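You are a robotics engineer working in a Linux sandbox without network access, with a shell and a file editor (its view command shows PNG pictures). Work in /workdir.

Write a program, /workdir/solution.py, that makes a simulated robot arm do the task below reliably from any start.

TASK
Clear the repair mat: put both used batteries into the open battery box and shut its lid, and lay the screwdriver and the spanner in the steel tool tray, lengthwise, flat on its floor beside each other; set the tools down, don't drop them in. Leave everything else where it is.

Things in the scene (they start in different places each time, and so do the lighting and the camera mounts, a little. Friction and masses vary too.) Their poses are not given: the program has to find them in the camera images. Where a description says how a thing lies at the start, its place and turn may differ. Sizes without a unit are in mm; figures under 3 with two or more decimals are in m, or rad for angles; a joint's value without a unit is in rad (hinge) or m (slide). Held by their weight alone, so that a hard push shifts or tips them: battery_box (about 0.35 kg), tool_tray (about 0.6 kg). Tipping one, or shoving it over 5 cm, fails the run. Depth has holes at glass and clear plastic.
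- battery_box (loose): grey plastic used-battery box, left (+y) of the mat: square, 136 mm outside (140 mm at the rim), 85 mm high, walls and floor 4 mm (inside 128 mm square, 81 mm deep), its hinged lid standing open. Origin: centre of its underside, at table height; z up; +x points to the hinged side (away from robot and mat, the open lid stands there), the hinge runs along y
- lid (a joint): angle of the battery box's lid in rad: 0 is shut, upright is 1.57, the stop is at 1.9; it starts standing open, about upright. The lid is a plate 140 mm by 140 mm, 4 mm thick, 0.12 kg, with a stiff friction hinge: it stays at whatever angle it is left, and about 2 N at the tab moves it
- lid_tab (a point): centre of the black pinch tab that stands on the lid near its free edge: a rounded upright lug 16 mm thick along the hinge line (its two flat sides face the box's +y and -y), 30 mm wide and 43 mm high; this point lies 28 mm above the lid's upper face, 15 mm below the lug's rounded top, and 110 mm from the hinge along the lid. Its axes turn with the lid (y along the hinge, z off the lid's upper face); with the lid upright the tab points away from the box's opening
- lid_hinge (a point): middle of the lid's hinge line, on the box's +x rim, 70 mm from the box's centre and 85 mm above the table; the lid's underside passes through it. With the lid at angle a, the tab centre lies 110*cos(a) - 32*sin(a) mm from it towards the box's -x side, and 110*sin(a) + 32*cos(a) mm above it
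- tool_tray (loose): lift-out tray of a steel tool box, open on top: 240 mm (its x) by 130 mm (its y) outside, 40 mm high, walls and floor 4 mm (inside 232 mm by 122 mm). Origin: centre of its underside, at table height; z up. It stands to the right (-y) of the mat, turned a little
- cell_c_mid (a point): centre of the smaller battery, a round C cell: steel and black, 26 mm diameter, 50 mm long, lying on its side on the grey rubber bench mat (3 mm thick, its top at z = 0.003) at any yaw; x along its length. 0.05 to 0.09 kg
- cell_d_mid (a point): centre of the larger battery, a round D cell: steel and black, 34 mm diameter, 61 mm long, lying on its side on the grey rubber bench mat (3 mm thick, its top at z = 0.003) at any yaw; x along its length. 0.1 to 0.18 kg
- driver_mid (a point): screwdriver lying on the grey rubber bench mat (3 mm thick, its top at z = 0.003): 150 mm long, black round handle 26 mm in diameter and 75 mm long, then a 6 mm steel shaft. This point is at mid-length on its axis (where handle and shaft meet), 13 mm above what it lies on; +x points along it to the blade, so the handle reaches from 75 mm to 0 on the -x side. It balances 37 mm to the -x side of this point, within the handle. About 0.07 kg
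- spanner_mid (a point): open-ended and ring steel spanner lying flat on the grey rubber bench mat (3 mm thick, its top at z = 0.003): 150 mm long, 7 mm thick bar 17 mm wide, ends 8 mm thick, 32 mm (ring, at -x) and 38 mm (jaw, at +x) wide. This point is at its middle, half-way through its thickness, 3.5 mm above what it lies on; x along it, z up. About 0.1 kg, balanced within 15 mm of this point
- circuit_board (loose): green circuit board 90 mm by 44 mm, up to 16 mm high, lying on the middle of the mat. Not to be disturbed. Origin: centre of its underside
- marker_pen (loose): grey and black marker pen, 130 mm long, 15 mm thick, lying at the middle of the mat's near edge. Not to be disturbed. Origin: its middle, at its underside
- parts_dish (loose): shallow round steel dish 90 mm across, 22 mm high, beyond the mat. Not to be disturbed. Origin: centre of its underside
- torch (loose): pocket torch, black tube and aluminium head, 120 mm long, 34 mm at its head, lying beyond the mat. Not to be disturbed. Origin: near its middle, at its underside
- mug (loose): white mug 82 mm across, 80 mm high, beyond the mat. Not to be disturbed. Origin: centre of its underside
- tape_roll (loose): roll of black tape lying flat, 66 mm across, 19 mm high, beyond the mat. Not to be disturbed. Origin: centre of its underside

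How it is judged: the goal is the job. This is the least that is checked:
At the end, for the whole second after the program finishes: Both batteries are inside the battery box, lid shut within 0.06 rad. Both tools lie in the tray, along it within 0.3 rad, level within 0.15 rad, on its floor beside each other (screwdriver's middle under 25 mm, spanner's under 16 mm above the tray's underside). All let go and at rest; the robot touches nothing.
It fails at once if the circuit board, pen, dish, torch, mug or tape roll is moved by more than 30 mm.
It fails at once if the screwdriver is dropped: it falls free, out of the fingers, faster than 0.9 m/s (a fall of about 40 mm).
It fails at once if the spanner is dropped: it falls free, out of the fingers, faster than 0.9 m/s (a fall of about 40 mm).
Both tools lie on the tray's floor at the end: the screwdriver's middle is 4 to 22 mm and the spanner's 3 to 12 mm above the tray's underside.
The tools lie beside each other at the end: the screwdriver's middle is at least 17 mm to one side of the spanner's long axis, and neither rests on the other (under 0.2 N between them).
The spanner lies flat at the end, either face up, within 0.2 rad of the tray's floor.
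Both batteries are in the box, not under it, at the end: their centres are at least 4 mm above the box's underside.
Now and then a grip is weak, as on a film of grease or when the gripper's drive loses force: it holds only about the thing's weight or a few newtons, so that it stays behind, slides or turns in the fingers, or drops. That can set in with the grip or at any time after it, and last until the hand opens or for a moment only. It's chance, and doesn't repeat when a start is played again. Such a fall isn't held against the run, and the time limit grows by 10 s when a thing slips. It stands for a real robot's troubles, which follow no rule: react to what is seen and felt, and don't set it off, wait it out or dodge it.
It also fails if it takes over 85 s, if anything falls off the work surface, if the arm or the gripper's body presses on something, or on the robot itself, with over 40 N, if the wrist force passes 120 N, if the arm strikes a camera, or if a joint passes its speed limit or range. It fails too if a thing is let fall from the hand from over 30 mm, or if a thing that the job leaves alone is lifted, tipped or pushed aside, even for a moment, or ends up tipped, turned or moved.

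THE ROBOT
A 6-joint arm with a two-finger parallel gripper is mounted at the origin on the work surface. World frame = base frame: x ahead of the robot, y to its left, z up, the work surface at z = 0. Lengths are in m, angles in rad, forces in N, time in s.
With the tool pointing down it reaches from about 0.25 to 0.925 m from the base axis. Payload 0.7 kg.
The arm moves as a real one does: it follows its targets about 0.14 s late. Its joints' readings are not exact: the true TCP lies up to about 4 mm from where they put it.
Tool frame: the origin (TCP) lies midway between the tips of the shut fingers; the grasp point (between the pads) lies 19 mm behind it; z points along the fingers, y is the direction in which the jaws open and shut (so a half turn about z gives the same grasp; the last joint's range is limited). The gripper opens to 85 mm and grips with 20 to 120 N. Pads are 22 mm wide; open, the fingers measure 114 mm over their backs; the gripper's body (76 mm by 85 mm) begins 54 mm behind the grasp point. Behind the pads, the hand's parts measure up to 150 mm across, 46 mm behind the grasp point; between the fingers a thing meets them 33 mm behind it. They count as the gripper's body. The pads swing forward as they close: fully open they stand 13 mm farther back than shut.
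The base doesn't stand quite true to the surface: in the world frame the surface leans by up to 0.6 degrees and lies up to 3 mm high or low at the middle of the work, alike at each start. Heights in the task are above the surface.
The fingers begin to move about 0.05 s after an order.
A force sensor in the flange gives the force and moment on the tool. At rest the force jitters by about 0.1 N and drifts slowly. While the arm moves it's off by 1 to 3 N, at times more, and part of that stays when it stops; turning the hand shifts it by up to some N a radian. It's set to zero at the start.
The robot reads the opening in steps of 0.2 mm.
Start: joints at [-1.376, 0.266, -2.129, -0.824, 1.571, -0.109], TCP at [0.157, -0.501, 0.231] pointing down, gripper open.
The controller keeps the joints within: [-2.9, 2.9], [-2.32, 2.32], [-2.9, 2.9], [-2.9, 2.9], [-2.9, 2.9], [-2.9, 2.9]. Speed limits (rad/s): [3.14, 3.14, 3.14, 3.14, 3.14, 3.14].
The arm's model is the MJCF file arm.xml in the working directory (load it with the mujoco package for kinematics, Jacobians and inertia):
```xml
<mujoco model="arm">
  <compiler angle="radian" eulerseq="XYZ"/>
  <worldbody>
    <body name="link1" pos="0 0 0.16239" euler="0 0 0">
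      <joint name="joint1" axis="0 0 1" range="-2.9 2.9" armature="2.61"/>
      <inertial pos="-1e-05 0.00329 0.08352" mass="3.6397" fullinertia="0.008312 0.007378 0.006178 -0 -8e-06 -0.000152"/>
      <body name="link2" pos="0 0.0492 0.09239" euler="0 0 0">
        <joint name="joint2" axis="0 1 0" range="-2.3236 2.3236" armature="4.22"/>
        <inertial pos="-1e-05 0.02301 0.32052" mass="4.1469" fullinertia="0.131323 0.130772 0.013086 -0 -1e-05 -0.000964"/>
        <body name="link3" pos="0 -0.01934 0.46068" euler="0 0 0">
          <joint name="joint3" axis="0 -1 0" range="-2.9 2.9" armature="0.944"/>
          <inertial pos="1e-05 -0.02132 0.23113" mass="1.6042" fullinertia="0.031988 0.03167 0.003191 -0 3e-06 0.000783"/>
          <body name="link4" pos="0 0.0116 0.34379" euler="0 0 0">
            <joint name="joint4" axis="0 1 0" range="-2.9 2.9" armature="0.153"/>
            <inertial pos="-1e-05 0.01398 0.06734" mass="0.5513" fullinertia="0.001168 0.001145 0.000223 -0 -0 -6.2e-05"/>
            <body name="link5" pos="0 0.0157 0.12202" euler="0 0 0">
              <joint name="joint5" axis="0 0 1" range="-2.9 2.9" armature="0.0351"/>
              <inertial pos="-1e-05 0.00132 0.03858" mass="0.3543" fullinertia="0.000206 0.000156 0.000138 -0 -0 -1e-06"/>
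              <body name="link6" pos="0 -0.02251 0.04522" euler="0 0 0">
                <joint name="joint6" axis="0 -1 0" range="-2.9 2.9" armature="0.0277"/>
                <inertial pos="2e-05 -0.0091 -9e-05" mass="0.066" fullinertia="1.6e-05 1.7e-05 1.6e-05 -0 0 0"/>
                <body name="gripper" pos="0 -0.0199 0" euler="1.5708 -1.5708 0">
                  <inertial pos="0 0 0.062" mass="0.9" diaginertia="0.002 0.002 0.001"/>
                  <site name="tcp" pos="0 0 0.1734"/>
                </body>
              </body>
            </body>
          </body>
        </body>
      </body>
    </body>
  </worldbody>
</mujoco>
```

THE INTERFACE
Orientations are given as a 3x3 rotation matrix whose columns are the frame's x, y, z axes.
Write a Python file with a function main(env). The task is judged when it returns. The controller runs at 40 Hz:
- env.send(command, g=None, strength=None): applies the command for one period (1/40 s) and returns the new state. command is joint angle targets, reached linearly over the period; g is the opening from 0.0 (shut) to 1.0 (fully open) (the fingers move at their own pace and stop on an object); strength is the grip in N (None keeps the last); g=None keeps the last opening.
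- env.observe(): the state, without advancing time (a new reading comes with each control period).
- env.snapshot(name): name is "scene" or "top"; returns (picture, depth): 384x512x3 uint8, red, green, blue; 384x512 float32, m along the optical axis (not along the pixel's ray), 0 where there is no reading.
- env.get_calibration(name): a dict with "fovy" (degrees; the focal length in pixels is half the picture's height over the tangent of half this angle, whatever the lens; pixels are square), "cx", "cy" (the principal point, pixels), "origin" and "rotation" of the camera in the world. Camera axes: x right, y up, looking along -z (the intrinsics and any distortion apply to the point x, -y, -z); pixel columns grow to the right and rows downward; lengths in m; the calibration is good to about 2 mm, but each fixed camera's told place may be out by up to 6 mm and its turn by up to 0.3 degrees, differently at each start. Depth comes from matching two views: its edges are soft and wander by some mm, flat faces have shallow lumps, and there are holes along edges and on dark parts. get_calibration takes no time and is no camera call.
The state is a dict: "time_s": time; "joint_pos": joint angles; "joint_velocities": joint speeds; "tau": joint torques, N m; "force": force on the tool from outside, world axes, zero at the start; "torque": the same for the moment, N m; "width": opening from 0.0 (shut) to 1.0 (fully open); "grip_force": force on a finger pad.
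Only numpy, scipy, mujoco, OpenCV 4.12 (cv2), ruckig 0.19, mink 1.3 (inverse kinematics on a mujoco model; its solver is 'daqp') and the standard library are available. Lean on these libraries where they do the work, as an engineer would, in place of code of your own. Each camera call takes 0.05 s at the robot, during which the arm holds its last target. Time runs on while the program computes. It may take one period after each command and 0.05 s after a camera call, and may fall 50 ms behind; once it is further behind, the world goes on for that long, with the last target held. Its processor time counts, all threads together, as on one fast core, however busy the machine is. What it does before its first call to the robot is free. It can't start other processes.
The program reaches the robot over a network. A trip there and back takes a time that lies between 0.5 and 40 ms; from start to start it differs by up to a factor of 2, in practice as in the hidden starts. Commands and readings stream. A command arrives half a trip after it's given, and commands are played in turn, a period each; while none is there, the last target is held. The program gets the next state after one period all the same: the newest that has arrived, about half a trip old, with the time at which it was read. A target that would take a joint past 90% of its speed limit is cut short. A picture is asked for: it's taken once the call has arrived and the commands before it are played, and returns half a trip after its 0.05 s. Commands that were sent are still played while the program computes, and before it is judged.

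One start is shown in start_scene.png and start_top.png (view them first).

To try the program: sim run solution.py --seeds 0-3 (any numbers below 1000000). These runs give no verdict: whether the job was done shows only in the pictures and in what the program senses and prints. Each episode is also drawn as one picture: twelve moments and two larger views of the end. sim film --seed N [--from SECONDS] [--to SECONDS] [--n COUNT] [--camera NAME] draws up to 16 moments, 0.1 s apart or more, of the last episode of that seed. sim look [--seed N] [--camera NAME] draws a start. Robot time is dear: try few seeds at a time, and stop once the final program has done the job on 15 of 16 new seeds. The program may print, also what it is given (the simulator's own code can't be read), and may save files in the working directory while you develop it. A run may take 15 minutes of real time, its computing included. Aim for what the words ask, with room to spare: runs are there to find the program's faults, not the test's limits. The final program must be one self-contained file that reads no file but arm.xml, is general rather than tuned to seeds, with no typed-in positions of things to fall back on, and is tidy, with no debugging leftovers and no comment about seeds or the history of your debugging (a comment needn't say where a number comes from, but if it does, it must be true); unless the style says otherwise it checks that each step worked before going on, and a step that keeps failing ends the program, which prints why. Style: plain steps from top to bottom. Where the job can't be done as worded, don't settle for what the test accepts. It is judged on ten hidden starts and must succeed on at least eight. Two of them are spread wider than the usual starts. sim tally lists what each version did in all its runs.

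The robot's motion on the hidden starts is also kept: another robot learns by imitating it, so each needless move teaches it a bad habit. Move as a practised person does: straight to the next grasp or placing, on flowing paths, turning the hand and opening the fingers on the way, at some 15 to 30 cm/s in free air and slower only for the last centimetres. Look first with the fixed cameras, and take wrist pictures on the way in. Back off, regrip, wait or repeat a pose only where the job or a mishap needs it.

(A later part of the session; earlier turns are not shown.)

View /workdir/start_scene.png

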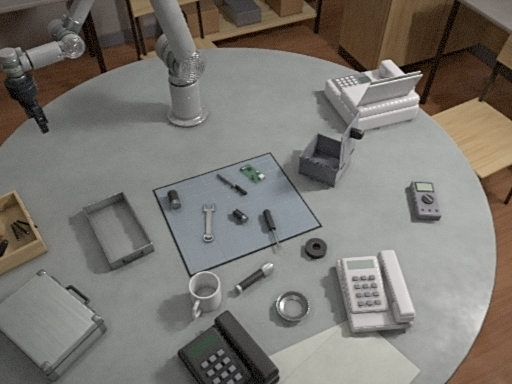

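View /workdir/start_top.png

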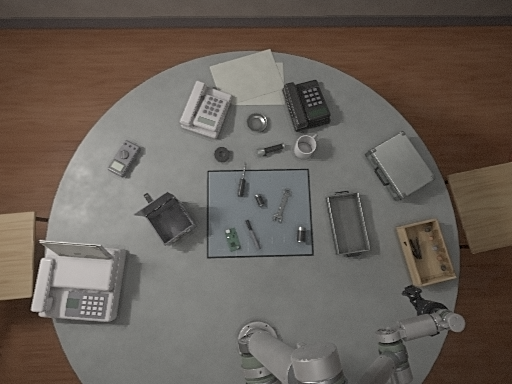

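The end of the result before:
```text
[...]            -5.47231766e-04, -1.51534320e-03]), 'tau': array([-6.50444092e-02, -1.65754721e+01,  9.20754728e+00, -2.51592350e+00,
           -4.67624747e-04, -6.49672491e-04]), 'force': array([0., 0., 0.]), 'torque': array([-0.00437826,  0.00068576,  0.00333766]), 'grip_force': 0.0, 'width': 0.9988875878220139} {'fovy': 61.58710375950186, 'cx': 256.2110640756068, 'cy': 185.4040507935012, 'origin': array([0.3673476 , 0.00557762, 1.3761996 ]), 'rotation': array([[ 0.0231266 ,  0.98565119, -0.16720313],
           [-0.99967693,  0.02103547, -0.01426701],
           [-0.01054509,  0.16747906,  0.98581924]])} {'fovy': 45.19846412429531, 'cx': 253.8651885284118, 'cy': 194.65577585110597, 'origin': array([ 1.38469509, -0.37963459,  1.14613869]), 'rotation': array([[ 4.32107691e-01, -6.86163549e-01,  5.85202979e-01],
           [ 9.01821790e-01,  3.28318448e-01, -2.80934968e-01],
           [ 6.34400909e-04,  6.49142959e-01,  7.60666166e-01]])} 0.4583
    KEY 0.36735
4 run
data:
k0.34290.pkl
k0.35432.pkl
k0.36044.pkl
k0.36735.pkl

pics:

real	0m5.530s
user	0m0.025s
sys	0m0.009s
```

```bash
cd /workdir; sim look --seed 1; sim look --seed 2 --camera top; sim look --seed 2 --camera foo; ls -la . pics; sim tally
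cat > dev/v.py <<'E'
import pickle,glob,numpy as np,cv2,sys
def cloud(dep,c):
    h,w=dep.shape; f=h/2/np.tan(np.radians(c['fovy'])/2)
    u,v=np.meshgrid(np.arange(w),np.arange(h))
    p=np.stack([(u-c['cx'])/f*dep,-(v-c['cy'])/f*dep,-dep],-1)
    return p@c['rotation'].T+c['origin']
if __name__=='__main__':
  for k,fn in enumerate(sorted(glob.glob('data/k*.pkl'))):
    d=pickle.load(open(fn,'rb')); rows=[]
    for n,(x0,y0,x1,y1) in (('top',(120,130,390,280)),('scene',(70,110,394,290))):
        im,dep=d[n][0]; P=cloud(dep,d[n+'_cal'])
        z=cv2.applyColorMap(np.clip((P[...,2]+.01)/.06*255,0,255).astype(np.uint8),cv2.COLORMAP_TURBO); z[dep==0]=0
        rows.append(np.hstack([cv2.resize(a[y0:y1,x0:x1],(972,540),interpolation=cv2.INTER_NEAREST) for a in (im[...,::-1],z)]))
        a,b=d[n][0],d[n][1]; m=(a[1]>0)&(b[1]>0)
        print(n,np.std(a[0].astype(float)-b[0]),np.median(abs(a[1]-b[1])[m]))
    cv2.imwrite('pics/v%d.png'%k,np.vstack(rows))
E
python dev/v.py
```

View /workdir/pics/v0.png

```text
picture: /workdir/pics/look_1.png
picture: /workdir/pics/look_2.png
.:
total 580
drwxr-xr-x  5 agent agent   4096 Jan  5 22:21 .
drwxr-xr-x 23 root  root    4096 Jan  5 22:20 ..
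-rw-r--r--  1 agent agent   2070 Jan  1  1970 arm.xml
drwxr-xr-x  2 agent agent   4096 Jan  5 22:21 data
drwxr-xr-x  2 agent agent   4096 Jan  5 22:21 dev
drwxr-xr-x  2 agent agent   4096 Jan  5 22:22 pics
-rw-r--r--  1 agent agent 295493 Jan  1  1970 start_scene.png
-rw-r--r--  1 agent agent 269054 Jan  1  1970 start_top.png

pics:
total 568
drwxr-xr-x 2 agent agent   4096 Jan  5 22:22 .
drwxr-xr-x 5 agent agent   4096 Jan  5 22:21 ..
-rw-r--r-- 1 agent agent 296649 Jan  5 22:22 look_1.png
-rw-r--r-- 1 agent agent 270866 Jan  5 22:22 look_2.png
version 1, dev/cap.py: 4 runs, on seeds 0-3; peak wrist force 0 N, highest fall 0 mm, largest shift of a thing to be left alone 0 mm
The program as it stands hasn't run.
top 3.0340913287391627 0.0037494898
scene 3.4980872307059787 0.0039550066
top 3.03668232638485 0.003947735
scene 3.6822892140759307 0.0039014816
top 3.074114049742213 0.0038371086
scene 3.8140026139951035 0.0039442778
top 3.020321324615149 0.0038141012
scene 3.552443495509458 0.0039744377
refused: cameras: scene, top
```

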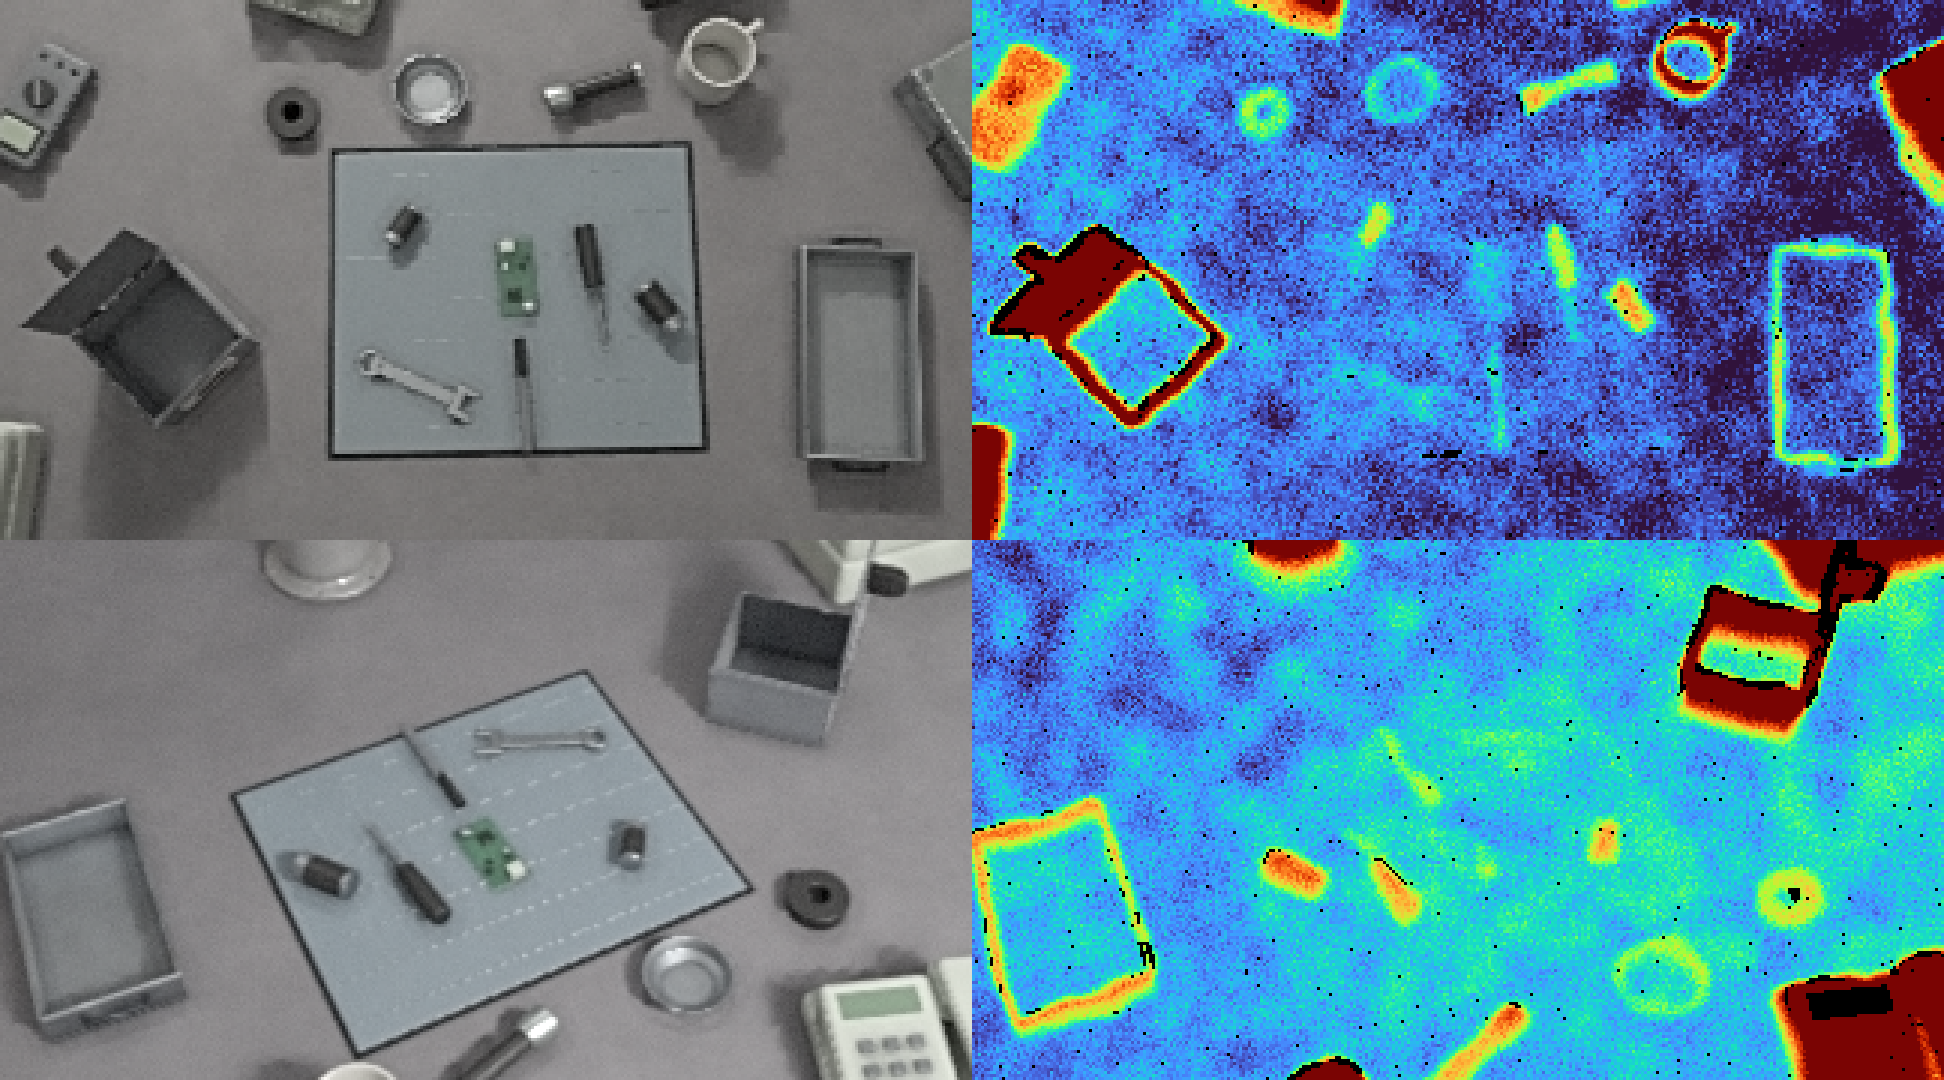

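```bash
cd /workdir; sed -i "s/^    print(d\['st'\].*//" dev/cap.py; sim run dev/cap.py --seeds 4-23 | grep -E "^seed|KEY" | paste - - | awk '{gsub(":","",$2); print $2, $NF}' > /tmp/keys; printf "0 0.36044\n1 0.34290\n2 0.35432\n3 0.36735\n" >> /tmp/keys; while read s k; do mv data/k$k.pkl data/s$s.pkl; done < /tmp/keys; ls data
cat > dev/v2.py <<'E'
import pickle,numpy as np,cv2
def proj(P,c):
    f=192/np.tan(np.radians(c['fovy'])/2)
    p=(P-c['origin'])@c['rotation']
    return np.stack([c['cx']+f*p[...,0]/-p[...,2],c['cy']-f*p[...,1]/-p[...,2]],-1)
for n in ('top','scene'):
  ims=[]
  for s in range(24):
    d=pickle.load(open('data/s%d.pkl'%s,'rb'))
    im=np.mean([a[0] for a in d[n]],0).astype(np.uint8)[...,::-1]
    Y,X=np.meshgrid(np.linspace(.56,-.56,640),np.linspace(.9,.27,360))
    uv=proj(np.stack([X,Y,0*X],-1),d[n+'_cal']).astype(np.float32)
    o=cv2.remap(im,uv[...,0],uv[...,1],cv2.INTER_CUBIC); cv2.putText(o,str(s),(5,25),0,.8,(0,0,255),2); ims.append(o)
  for k in range(2):
    cv2.imwrite('pics/o%s%d.png'%(n,k),np.vstack([np.hstack(ims[12*k+3*i:12*k+3*i+3]) for i in range(4)]))
E
python dev/v2.py
```

View /workdir/pics/otop0.png

View /workdir/pics/otop1.png

View /workdir/pics/oscene0.png

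```text
s0.pkl
s1.pkl
s10.pkl
s11.pkl
s12.pkl
s13.pkl
s14.pkl
s15.pkl
s16.pkl
s17.pkl
s18.pkl
s19.pkl
s2.pkl
s20.pkl
s21.pkl
s22.pkl
s23.pkl
s3.pkl
s4.pkl
s5.pkl
s6.pkl
s7.pkl
s8.pkl
s9.pkl
```

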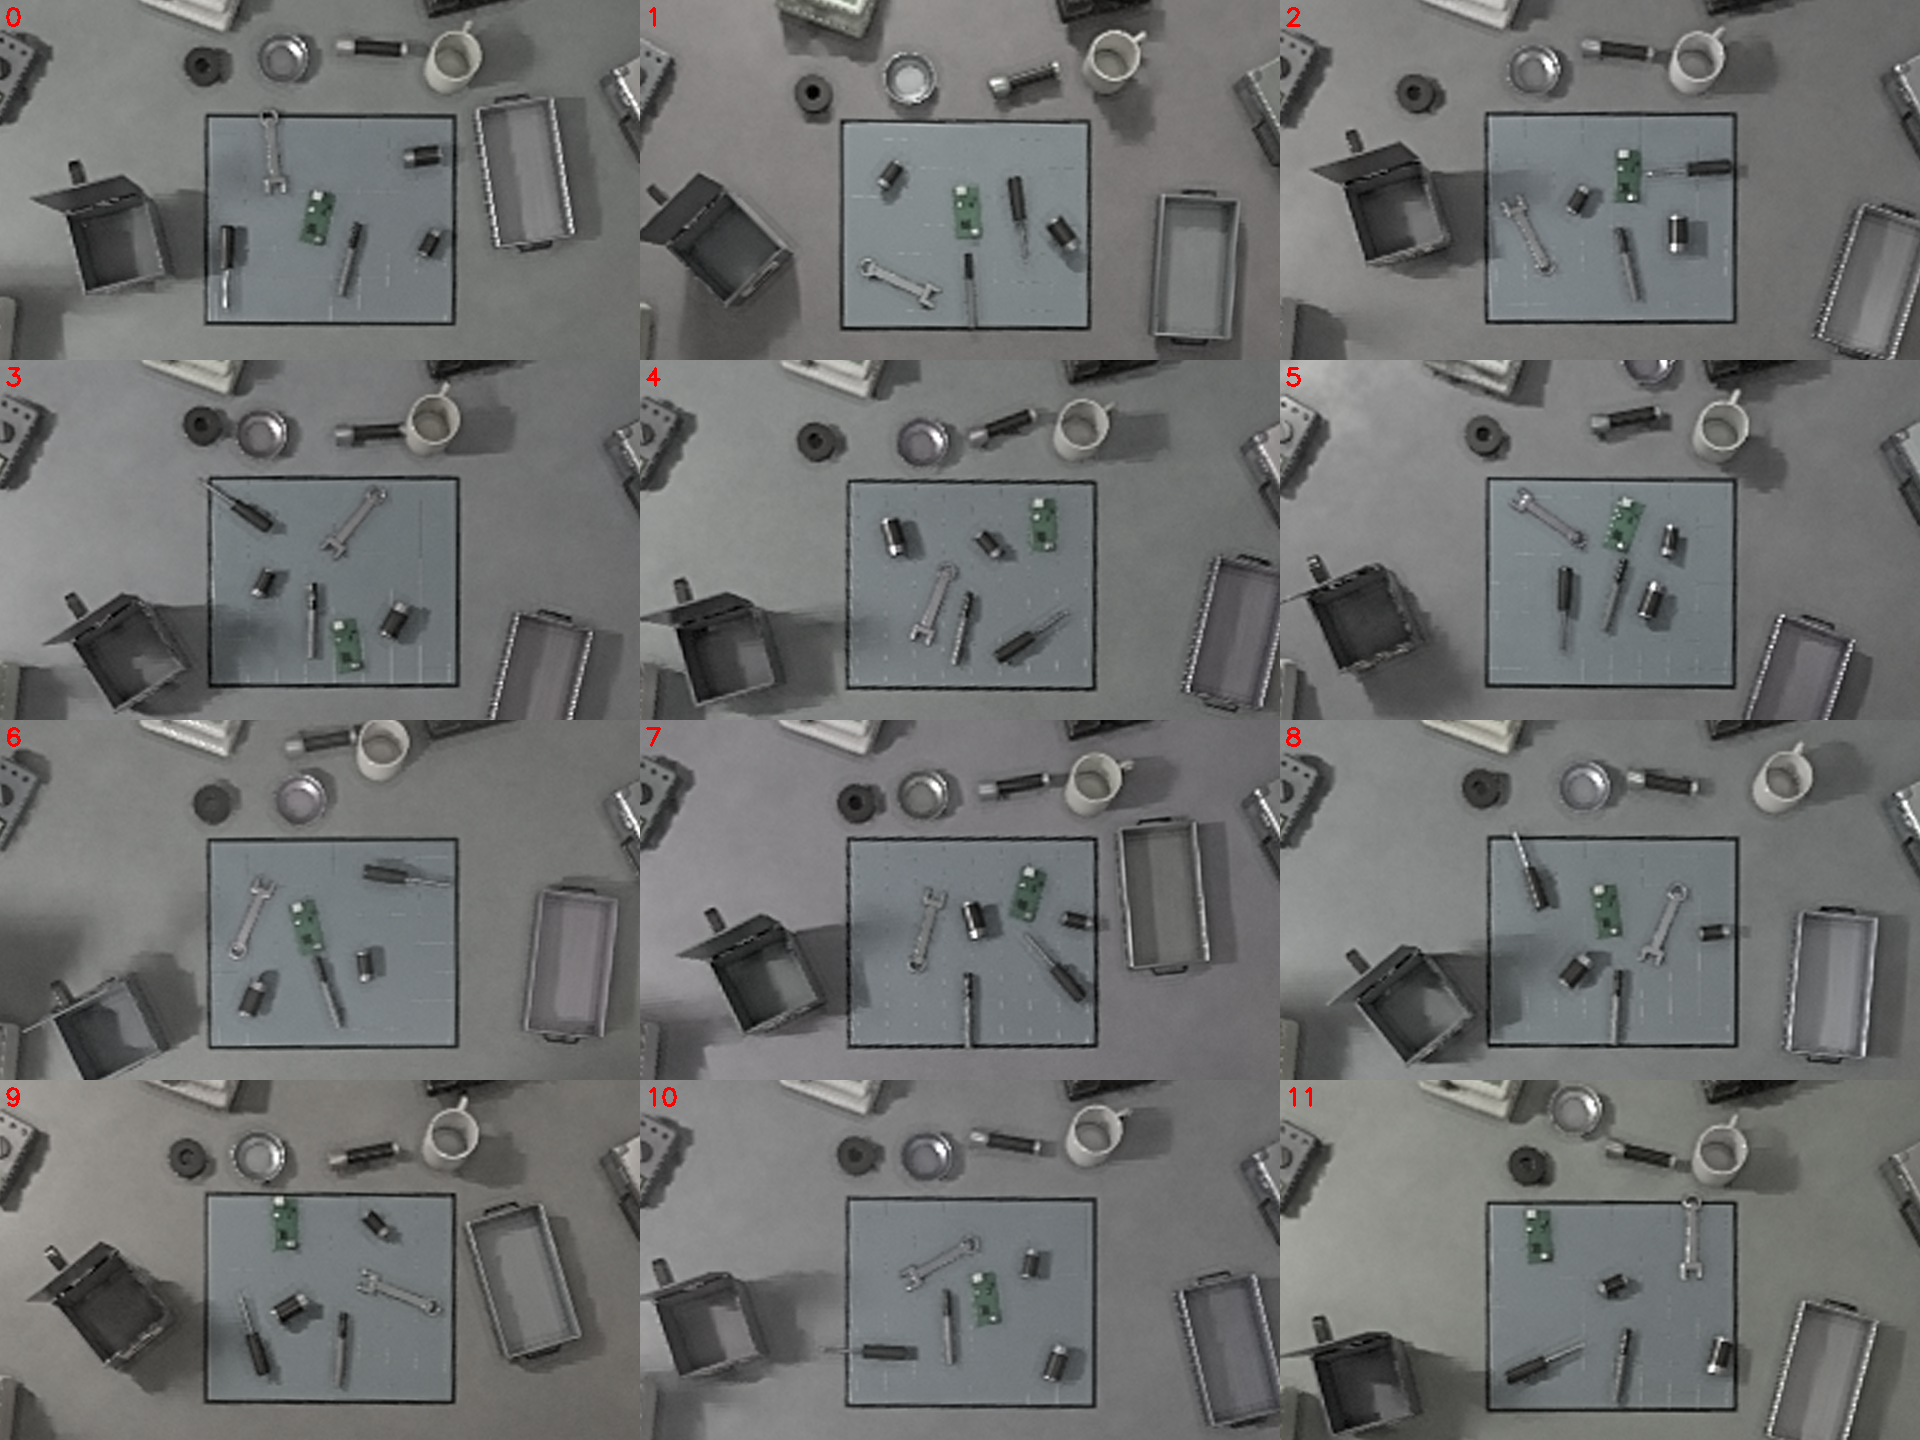

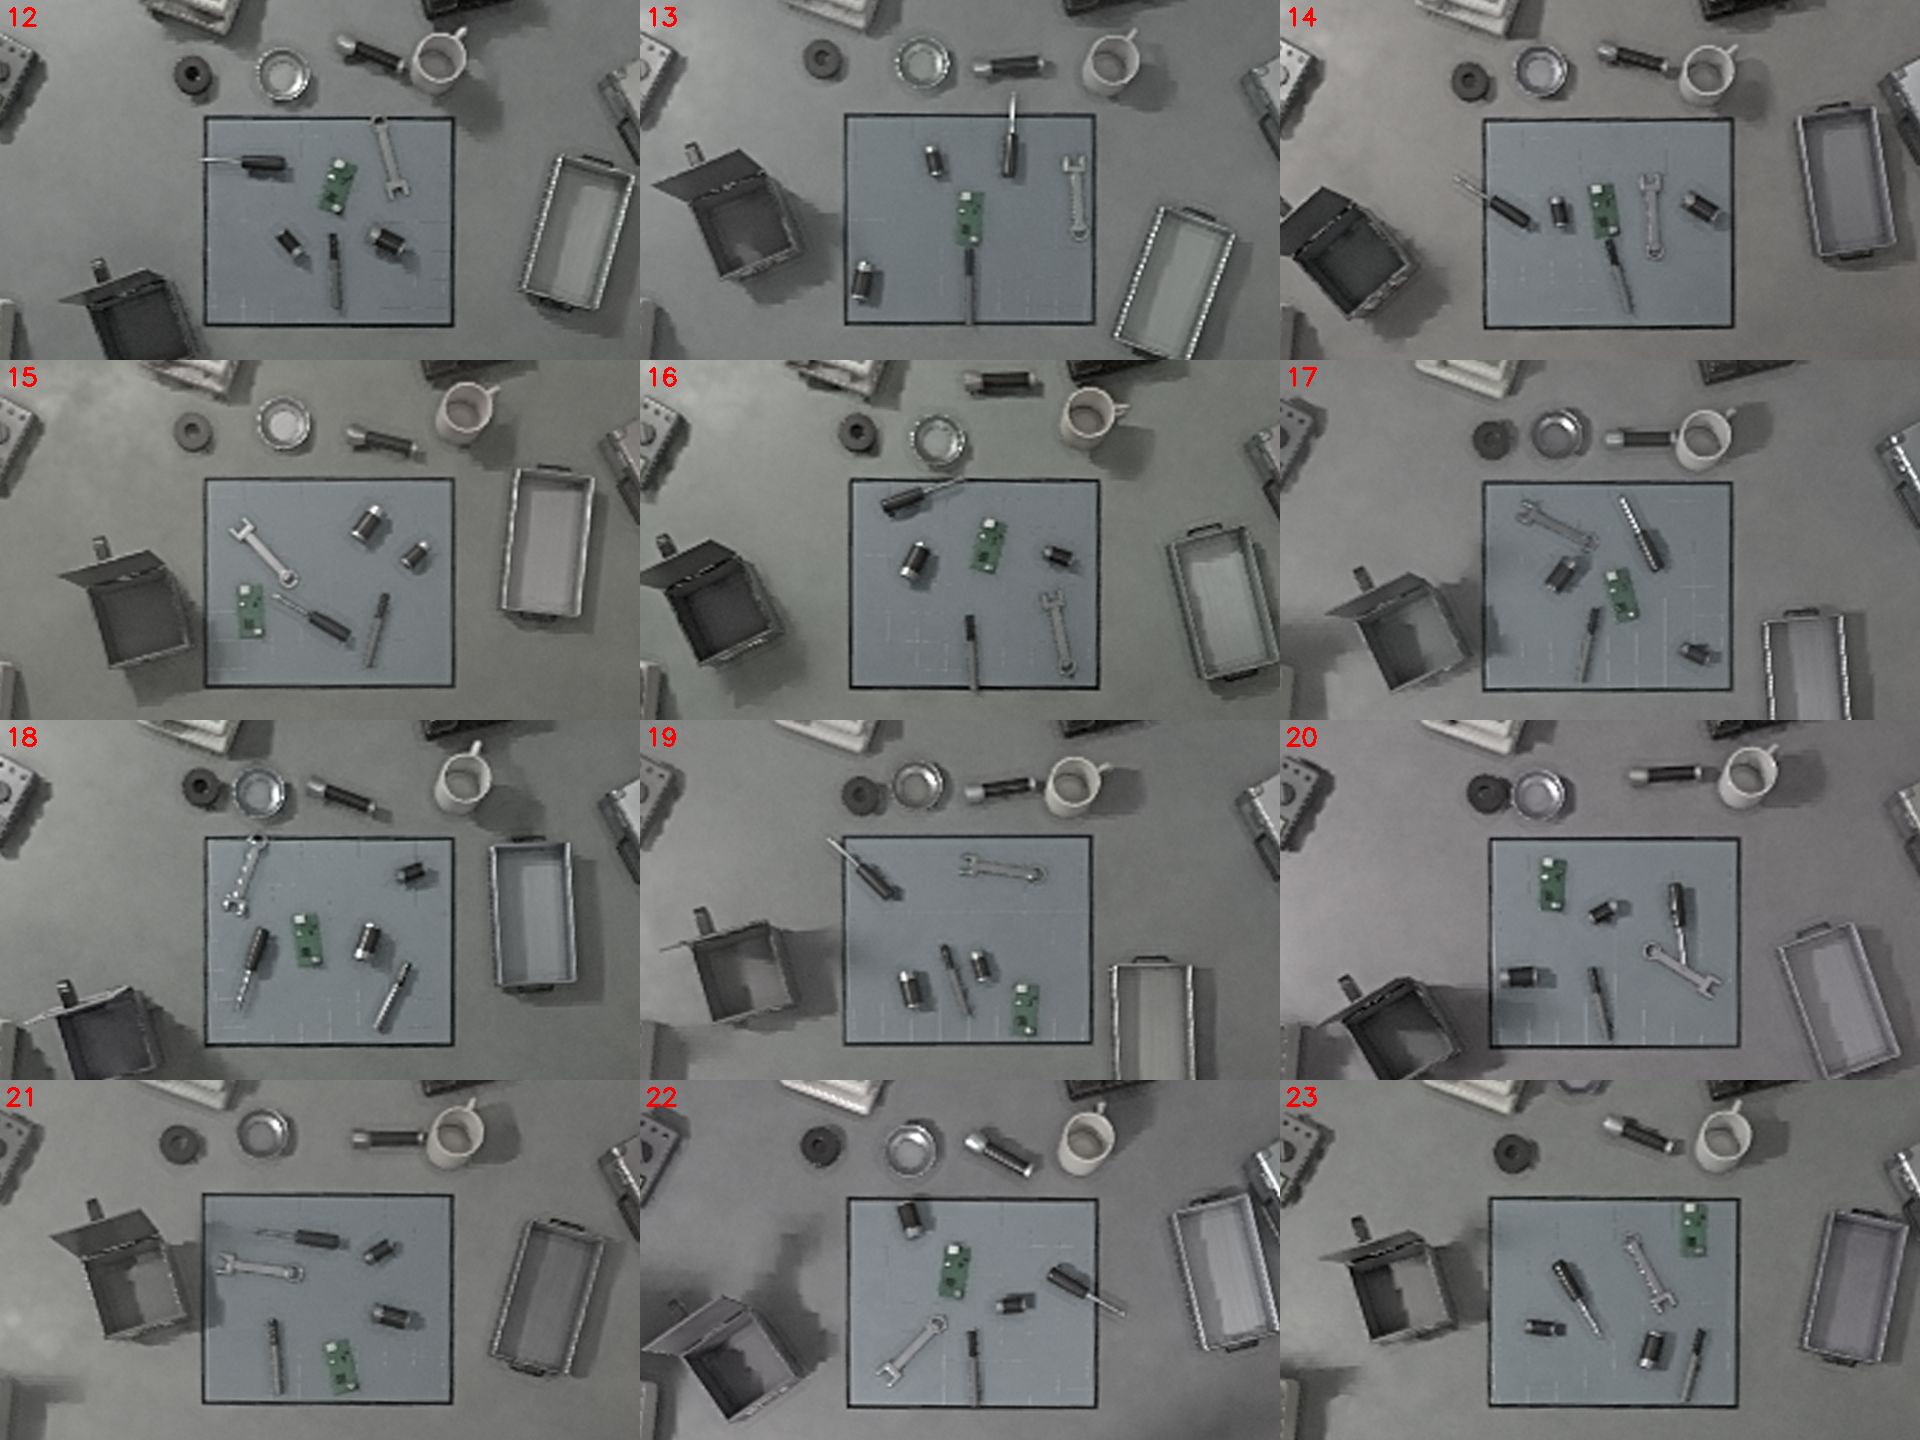

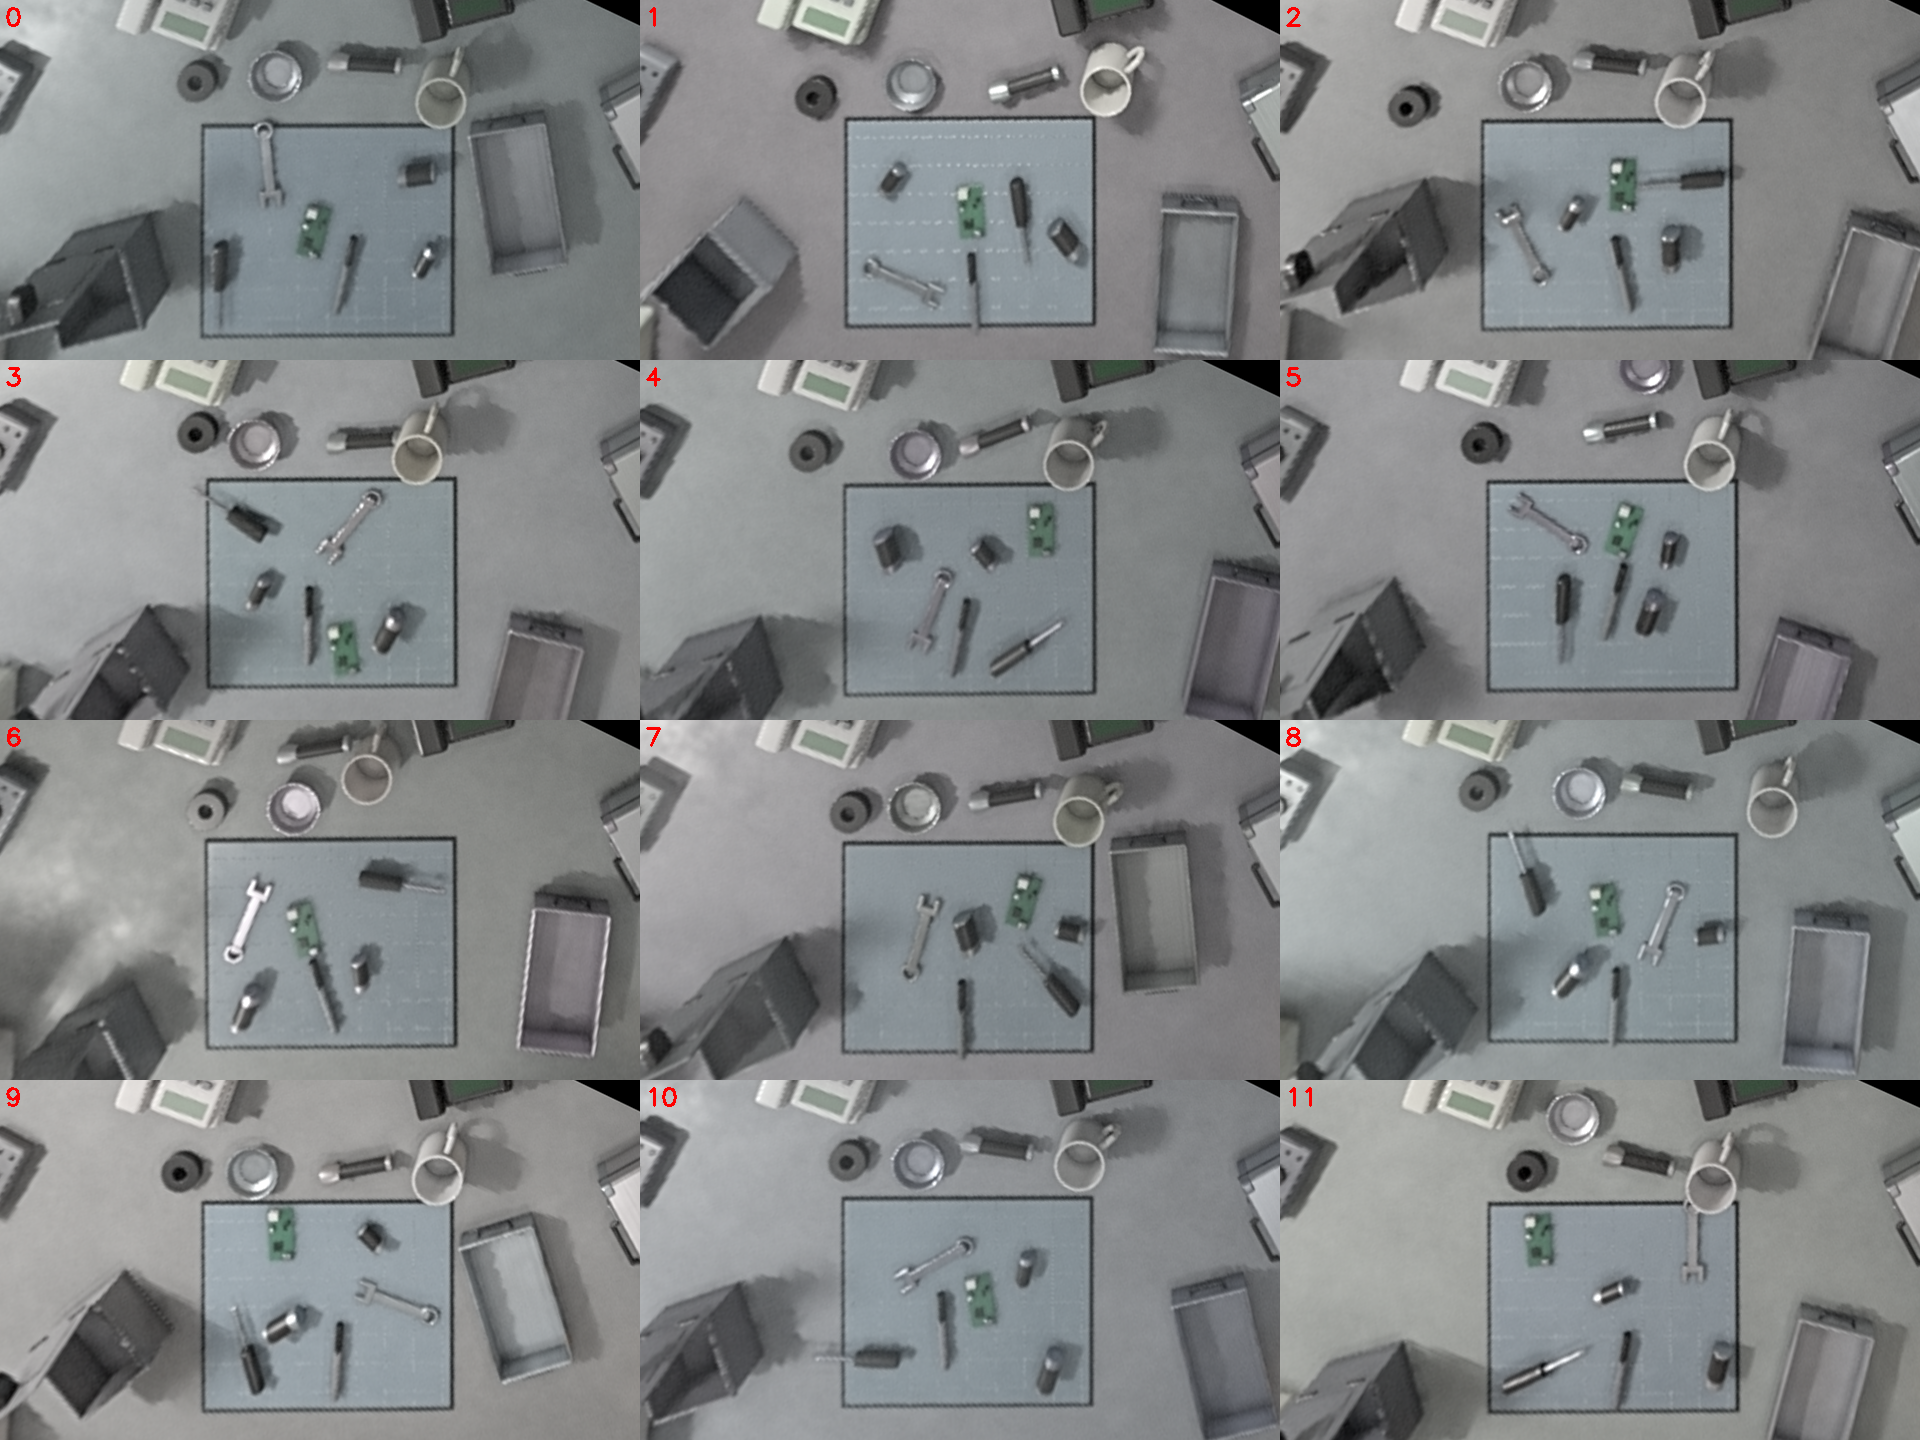

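```bash
cd /workdir; cat > dev/c.py <<'E'
import pickle,numpy as np,cv2,sys
from scipy import ndimage as ni
sys.path.insert(0,'dev')
from v import cloud
np.set_printoptions(precision=1,suppress=True,linewidth=200)
def proj(P,c):
    f=192/np.tan(np.radians(c['fovy'])/2)
    p=(P-c['origin'])@c['rotation']
    return np.stack([c['cx']+f*p[...,0]/-p[...,2],c['cy']-f*p[...,1]/-p[...,2]],-1)
def avg(fr):
    D=np.array([a[1] for a in fr]); n=(D>0).sum(0)
    return np.mean([a[0] for a in fr],0).astype(np.float32), D.sum(0)/np.maximum(n,1)
def plane(P,dep):
    m=(dep>0)&(abs(P[...,2])<.025)&(np.hypot(P[...,0]-.45,P[...,1])<.6)
    p=P[m]; A=np.c_[p[:,0]-.5,p[:,1],np.ones(len(p))]; k=np.ones(len(p),bool)
    for i in range(5):
        co=np.linalg.lstsq(A[k],p[k,2],rcond=None)[0]; r=p[:,2]-A@co; k=abs(r)<.007
    return co
def mat(im,c,co):
    def samp(x,y):
        uv=proj(np.stack([x,y,co[0]*(x-.5)+co[1]*y+co[2]+.003],-1),c)
        return ni.map_coordinates(im.mean(2),[uv[...,1],uv[...,0]],order=3)
    L=[]
    for ax,c0,rng in ((0,.335,(-.19,.16)),(0,.695,(-.19,.16)),(1,.2,(.36,.67)),(1,-.238,(.36,.67))):
        t=np.linspace(*rng,80); o=np.linspace(-.02,.02,161)+c0
        T,O=np.meshgrid(t,o,indexing='ij')
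        v=samp(O,T) if ax==0 else samp(T,O)
        e=o[ni.gaussian_filter1d(v,8,axis=1).argmin(1)]
        k=abs(e-np.median(e))<.004
        for i in range(3):
            p=np.polyfit(t[k]-t.mean(),e[k],1); k=abs(np.polyval(p,t-t.mean())-e)<.0015
        L.append(p)
    return np.array(L)
if __name__=='__main__':
  R={};res={}
  for n in ('top','scene'):
    out=[];rs=[]
    for s in range(24):
        d=pickle.load(open('data/s%d.pkl'%s,'rb')); c=d[n+'_cal']; im,dep=avg(d[n]); P=cloud(dep,c); co=plane(P,dep)
        L=mat(im,c,co)
        out.append(np.r_[co,L[:2,1].mean(),L[2:,1].mean(),L[1,1]-L[0,1],L[2,1]-L[3,1],L[:,0]]*1000)
        rs.append(np.where(dep>0,P[...,2]-(co[0]*(P[...,0]-.5)+co[1]*P[...,1]+co[2]),0))
    out=np.array(out); print(out); print(out.mean(0)); print(out.std(0)); R[n]=out
    res[n]=np.hstack([cv2.applyColorMap(np.clip((a+.01)/.02*255,0,255).astype(np.uint8),cv2.COLORMAP_TURBO) for a in (np.median(rs,0),rs[0],rs[1])])
  print(((R['top']+R['scene'])/2).std(0))
  cv2.imwrite('pics/a.png',np.vstack(list(res.values())))
  ims=[]
  for s in range(4):
    d=pickle.load(open('data/s%d.pkl'%s,'rb')); r=[]
    for n in ('top','scene'):
      for p in ([0,0,.03],[.157,-.501,.3]):
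        u,v=proj(np.array(p),d[n+'_cal']); im=avg(d[n])[0].astype(np.uint8)
        r.append(cv2.resize(cv2.getRectSubPix(im,(80,80),(round(u),round(v))),(400,400),interpolation=cv2.INTER_CUBIC)[...,::-1])
    ims.append(np.hstack(r))
  cv2.imwrite('pics/b.png',np.vstack(ims[:3]))
E
python dev/c.py
```

View /workdir/pics/a.png

View /workdir/pics/b.png

```text
[[  2.8   6.2   0.7 514.5 -18.2 363.2 433.8   2.9   1.4  -4.3  -3.5]
 [  1.    9.9  -3.7 506.2 -10.  363.9 434.1  -1.    1.9  -2.    1.3]
 [  5.7   5.1   3.6 517.  -18.6 363.2 434.   -0.2   0.5  -0.7  -0.1]
 [  2.    1.6   3.4 510.7 -23.9 362.8 433.1  -0.1   0.   -0.7  -2.1]
 [  0.8   4.4   2.9 505.  -20.  361.1 431.2   5.3   5.5  -5.8  -5. ]
 [  2.2   5.2  -5.4 509.6 -19.6 363.9 434.4   4.8   4.5  -3.3  -4.4]
 [  3.5   0.4   6.  507.7 -22.6 361.8 431.8  -2.8  -1.6   2.9   3.4]
 [  6.3   3.9   6.4 508.6 -21.5 361.  431.2  -3.1  -2.7   0.6   2.2]
 [  2.5   4.9   5.1 510.3 -22.3 362.2 432.2   2.6   2.3  -4.7  -3.3]
 [  4.1   4.4  -2.2 517.4 -17.6 363.8 434.6   2.2   3.9  -5.7  -2.6]
 [  1.1   8.2   8.6 509.  -19.3 360.4 430.    3.7   3.7  -4.3  -3.4]
 [ -0.6   4.1   1.9 503.  -20.4 362.6 432.7  -1.8  -3.    2.7   1.8]
 [  4.7   7.9   0.1 511.1 -16.2 362.6 432.5   2.6   1.1  -3.2  -3. ]
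 [  6.1   5.3   9.7 514.2 -17.1 361.2 431.1   0.1   2.1  -1.5  -0.2]
 [  2.8   3.7   5.3 507.3 -15.1 362.1 432.3  -3.   -4.5   2.9   3.1]
 [  0.2   7.2  -0.1 509.3 -16.6 363.6 434.1  -1.2  -0.5   0.4   1.4]
 [  3.2   1.4   5.3 506.4 -25.4 361.7 431.8   2.2   2.4  -1.7  -2.3]
 [ -0.3   7.2   0.1 503.1 -13.4 362.6 432.8   0.   -0.1  -2.   -0.9]
 [  3.2   7.9  -2.5 511.5 -16.7 363.  433.2   0.5   1.5  -0.3  -2.7]
 [  2.6   6.4   0.2 514.1 -13.5 362.4 432.6  -4.9  -4.6   4.4   3.5]
 [  0.4   0.2  14.3 508.  -24.9 360.7 430.5   0.1  -2.1   1.1   2. ]
 [  5.9   9.3   9.4 514.9 -13.1 361.7 431.7   1.4  -0.3  -4.   -1.7]
 [  4.6   5.9   6.3 507.9 -22.  362.4 432.6   3.4   1.7  -3.2  -3.1]
 [  3.5   4.6   2.8 509.6 -24.1 362.6 433.    5.2   6.3  -5.6  -3.6]]
[  2.8   5.2   3.3 509.9 -18.8 362.4 432.6   0.8   0.8  -1.6  -1. ]
[2.  2.6 4.6 3.9 4.  1.  1.2 2.7 2.9 2.9 2.6]
[[ -1.7   8.8  11.2 506.8 -17.9 363.8 433.    1.5   3.   -2.8  -3.4]
 [  3.3   7.5   4.9 517.3 -20.7 362.7 431.2  -1.6  -1.1  -0.6   0.8]
 [  2.   10.1   7.2 514.4 -15.3 362.1 431.1  -0.4   0.5  -1.   -0.7]
 [  3.1   3.7  -4.5 508.5 -20.1 364.5 434.   -2.   -1.6   1.8   2.2]
 [ -0.7   6.1   5.  504.4 -19.4 364.3 433.7  -1.4  -1.5   2.5   2.1]
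 [ -1.2   3.7   6.5 511.9 -24.9 362.8 431.9  -2.   -2.2   3.    3.2]
 [  3.9   5.1   2.8 513.3 -20.9 363.6 433.   -3.2  -4.5   2.    3.4]
 [ -1.2   5.9   1.7 505.4 -15.7 364.7 434.4   1.6   2.2  -4.   -3. ]
 [  4.8   1.   -6.7 515.1 -21.2 365.1 434.4   1.9   1.4  -2.3  -2. ]
 [  3.7  10.3   2.6 508.4 -15.4 364.1 433.3   1.2  -0.   -0.8  -0.6]
 [  4.9   6.2  -1.6 512.5 -13.4 364.8 434.3   1.1   1.3  -1.5  -2.2]
 [ -0.    4.5   2.9 506.2 -25.2 363.2 432.2  -3.5  -3.    2.9   2.7]
 [  5.3   2.3  -6.4 514.1 -20.2 364.  433.2   1.5   2.   -1.5  -1.9]
 [  4.4   4.    9.4 517.5 -22.3 360.5 429.1   0.3   0.8  -0.7  -0.7]
 [  3.6   9.7   5.7 511.6 -16.5 363.  431.6  -0.8  -2.    1.9   1.5]
 [  3.    9.3  -0.5 510.7 -16.5 364.4 433.5   5.    3.7  -5.   -3.8]
 [  1.8   7.3  -4.3 511.4 -12.7 364.5 433.6   1.7   1.2  -2.2  -2.7]
 [  3.7   4.7  -2.5 511.9 -19.8 364.8 434.2  -2.3  -3.9   0.6   2.1]
 [  4.3   6.9  -1.1 516.6 -14.9 363.9 432.8   2.8   3.7  -4.3  -4.1]
 [ -1.4   5.8   9.9 509.9 -20.1 362.3 431.1  -1.3  -2.2   2.7   1.7]
 [  4.8   3.6  -6.3 509.1 -20.6 366.  435.7   2.7   2.3  -2.9  -2.3]
 [  3.8   7.6   6.2 511.7 -18.9 363.4 432.9   0.3  -0.3   0.7  -1. ]
 [ -1.1   5.2   6.3 507.8 -17.1 363.1 431.6   1.5   0.4  -1.   -2.2]
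 [  1.6   5.8   4.5 510.8 -17.1 362.8 432.1   1.8   3.1  -0.9  -2.2]]
[  2.3   6.    2.2 511.1 -18.6 363.7 432.8   0.3   0.1  -0.6  -0.5]
[2.3 2.4 5.3 3.6 3.2 1.1 1.4 2.1 2.3 2.3 2.3]
[1.5 1.9 3.2 2.9 2.4 0.6 0.8 1.9 2.1 2.  1.9]
```

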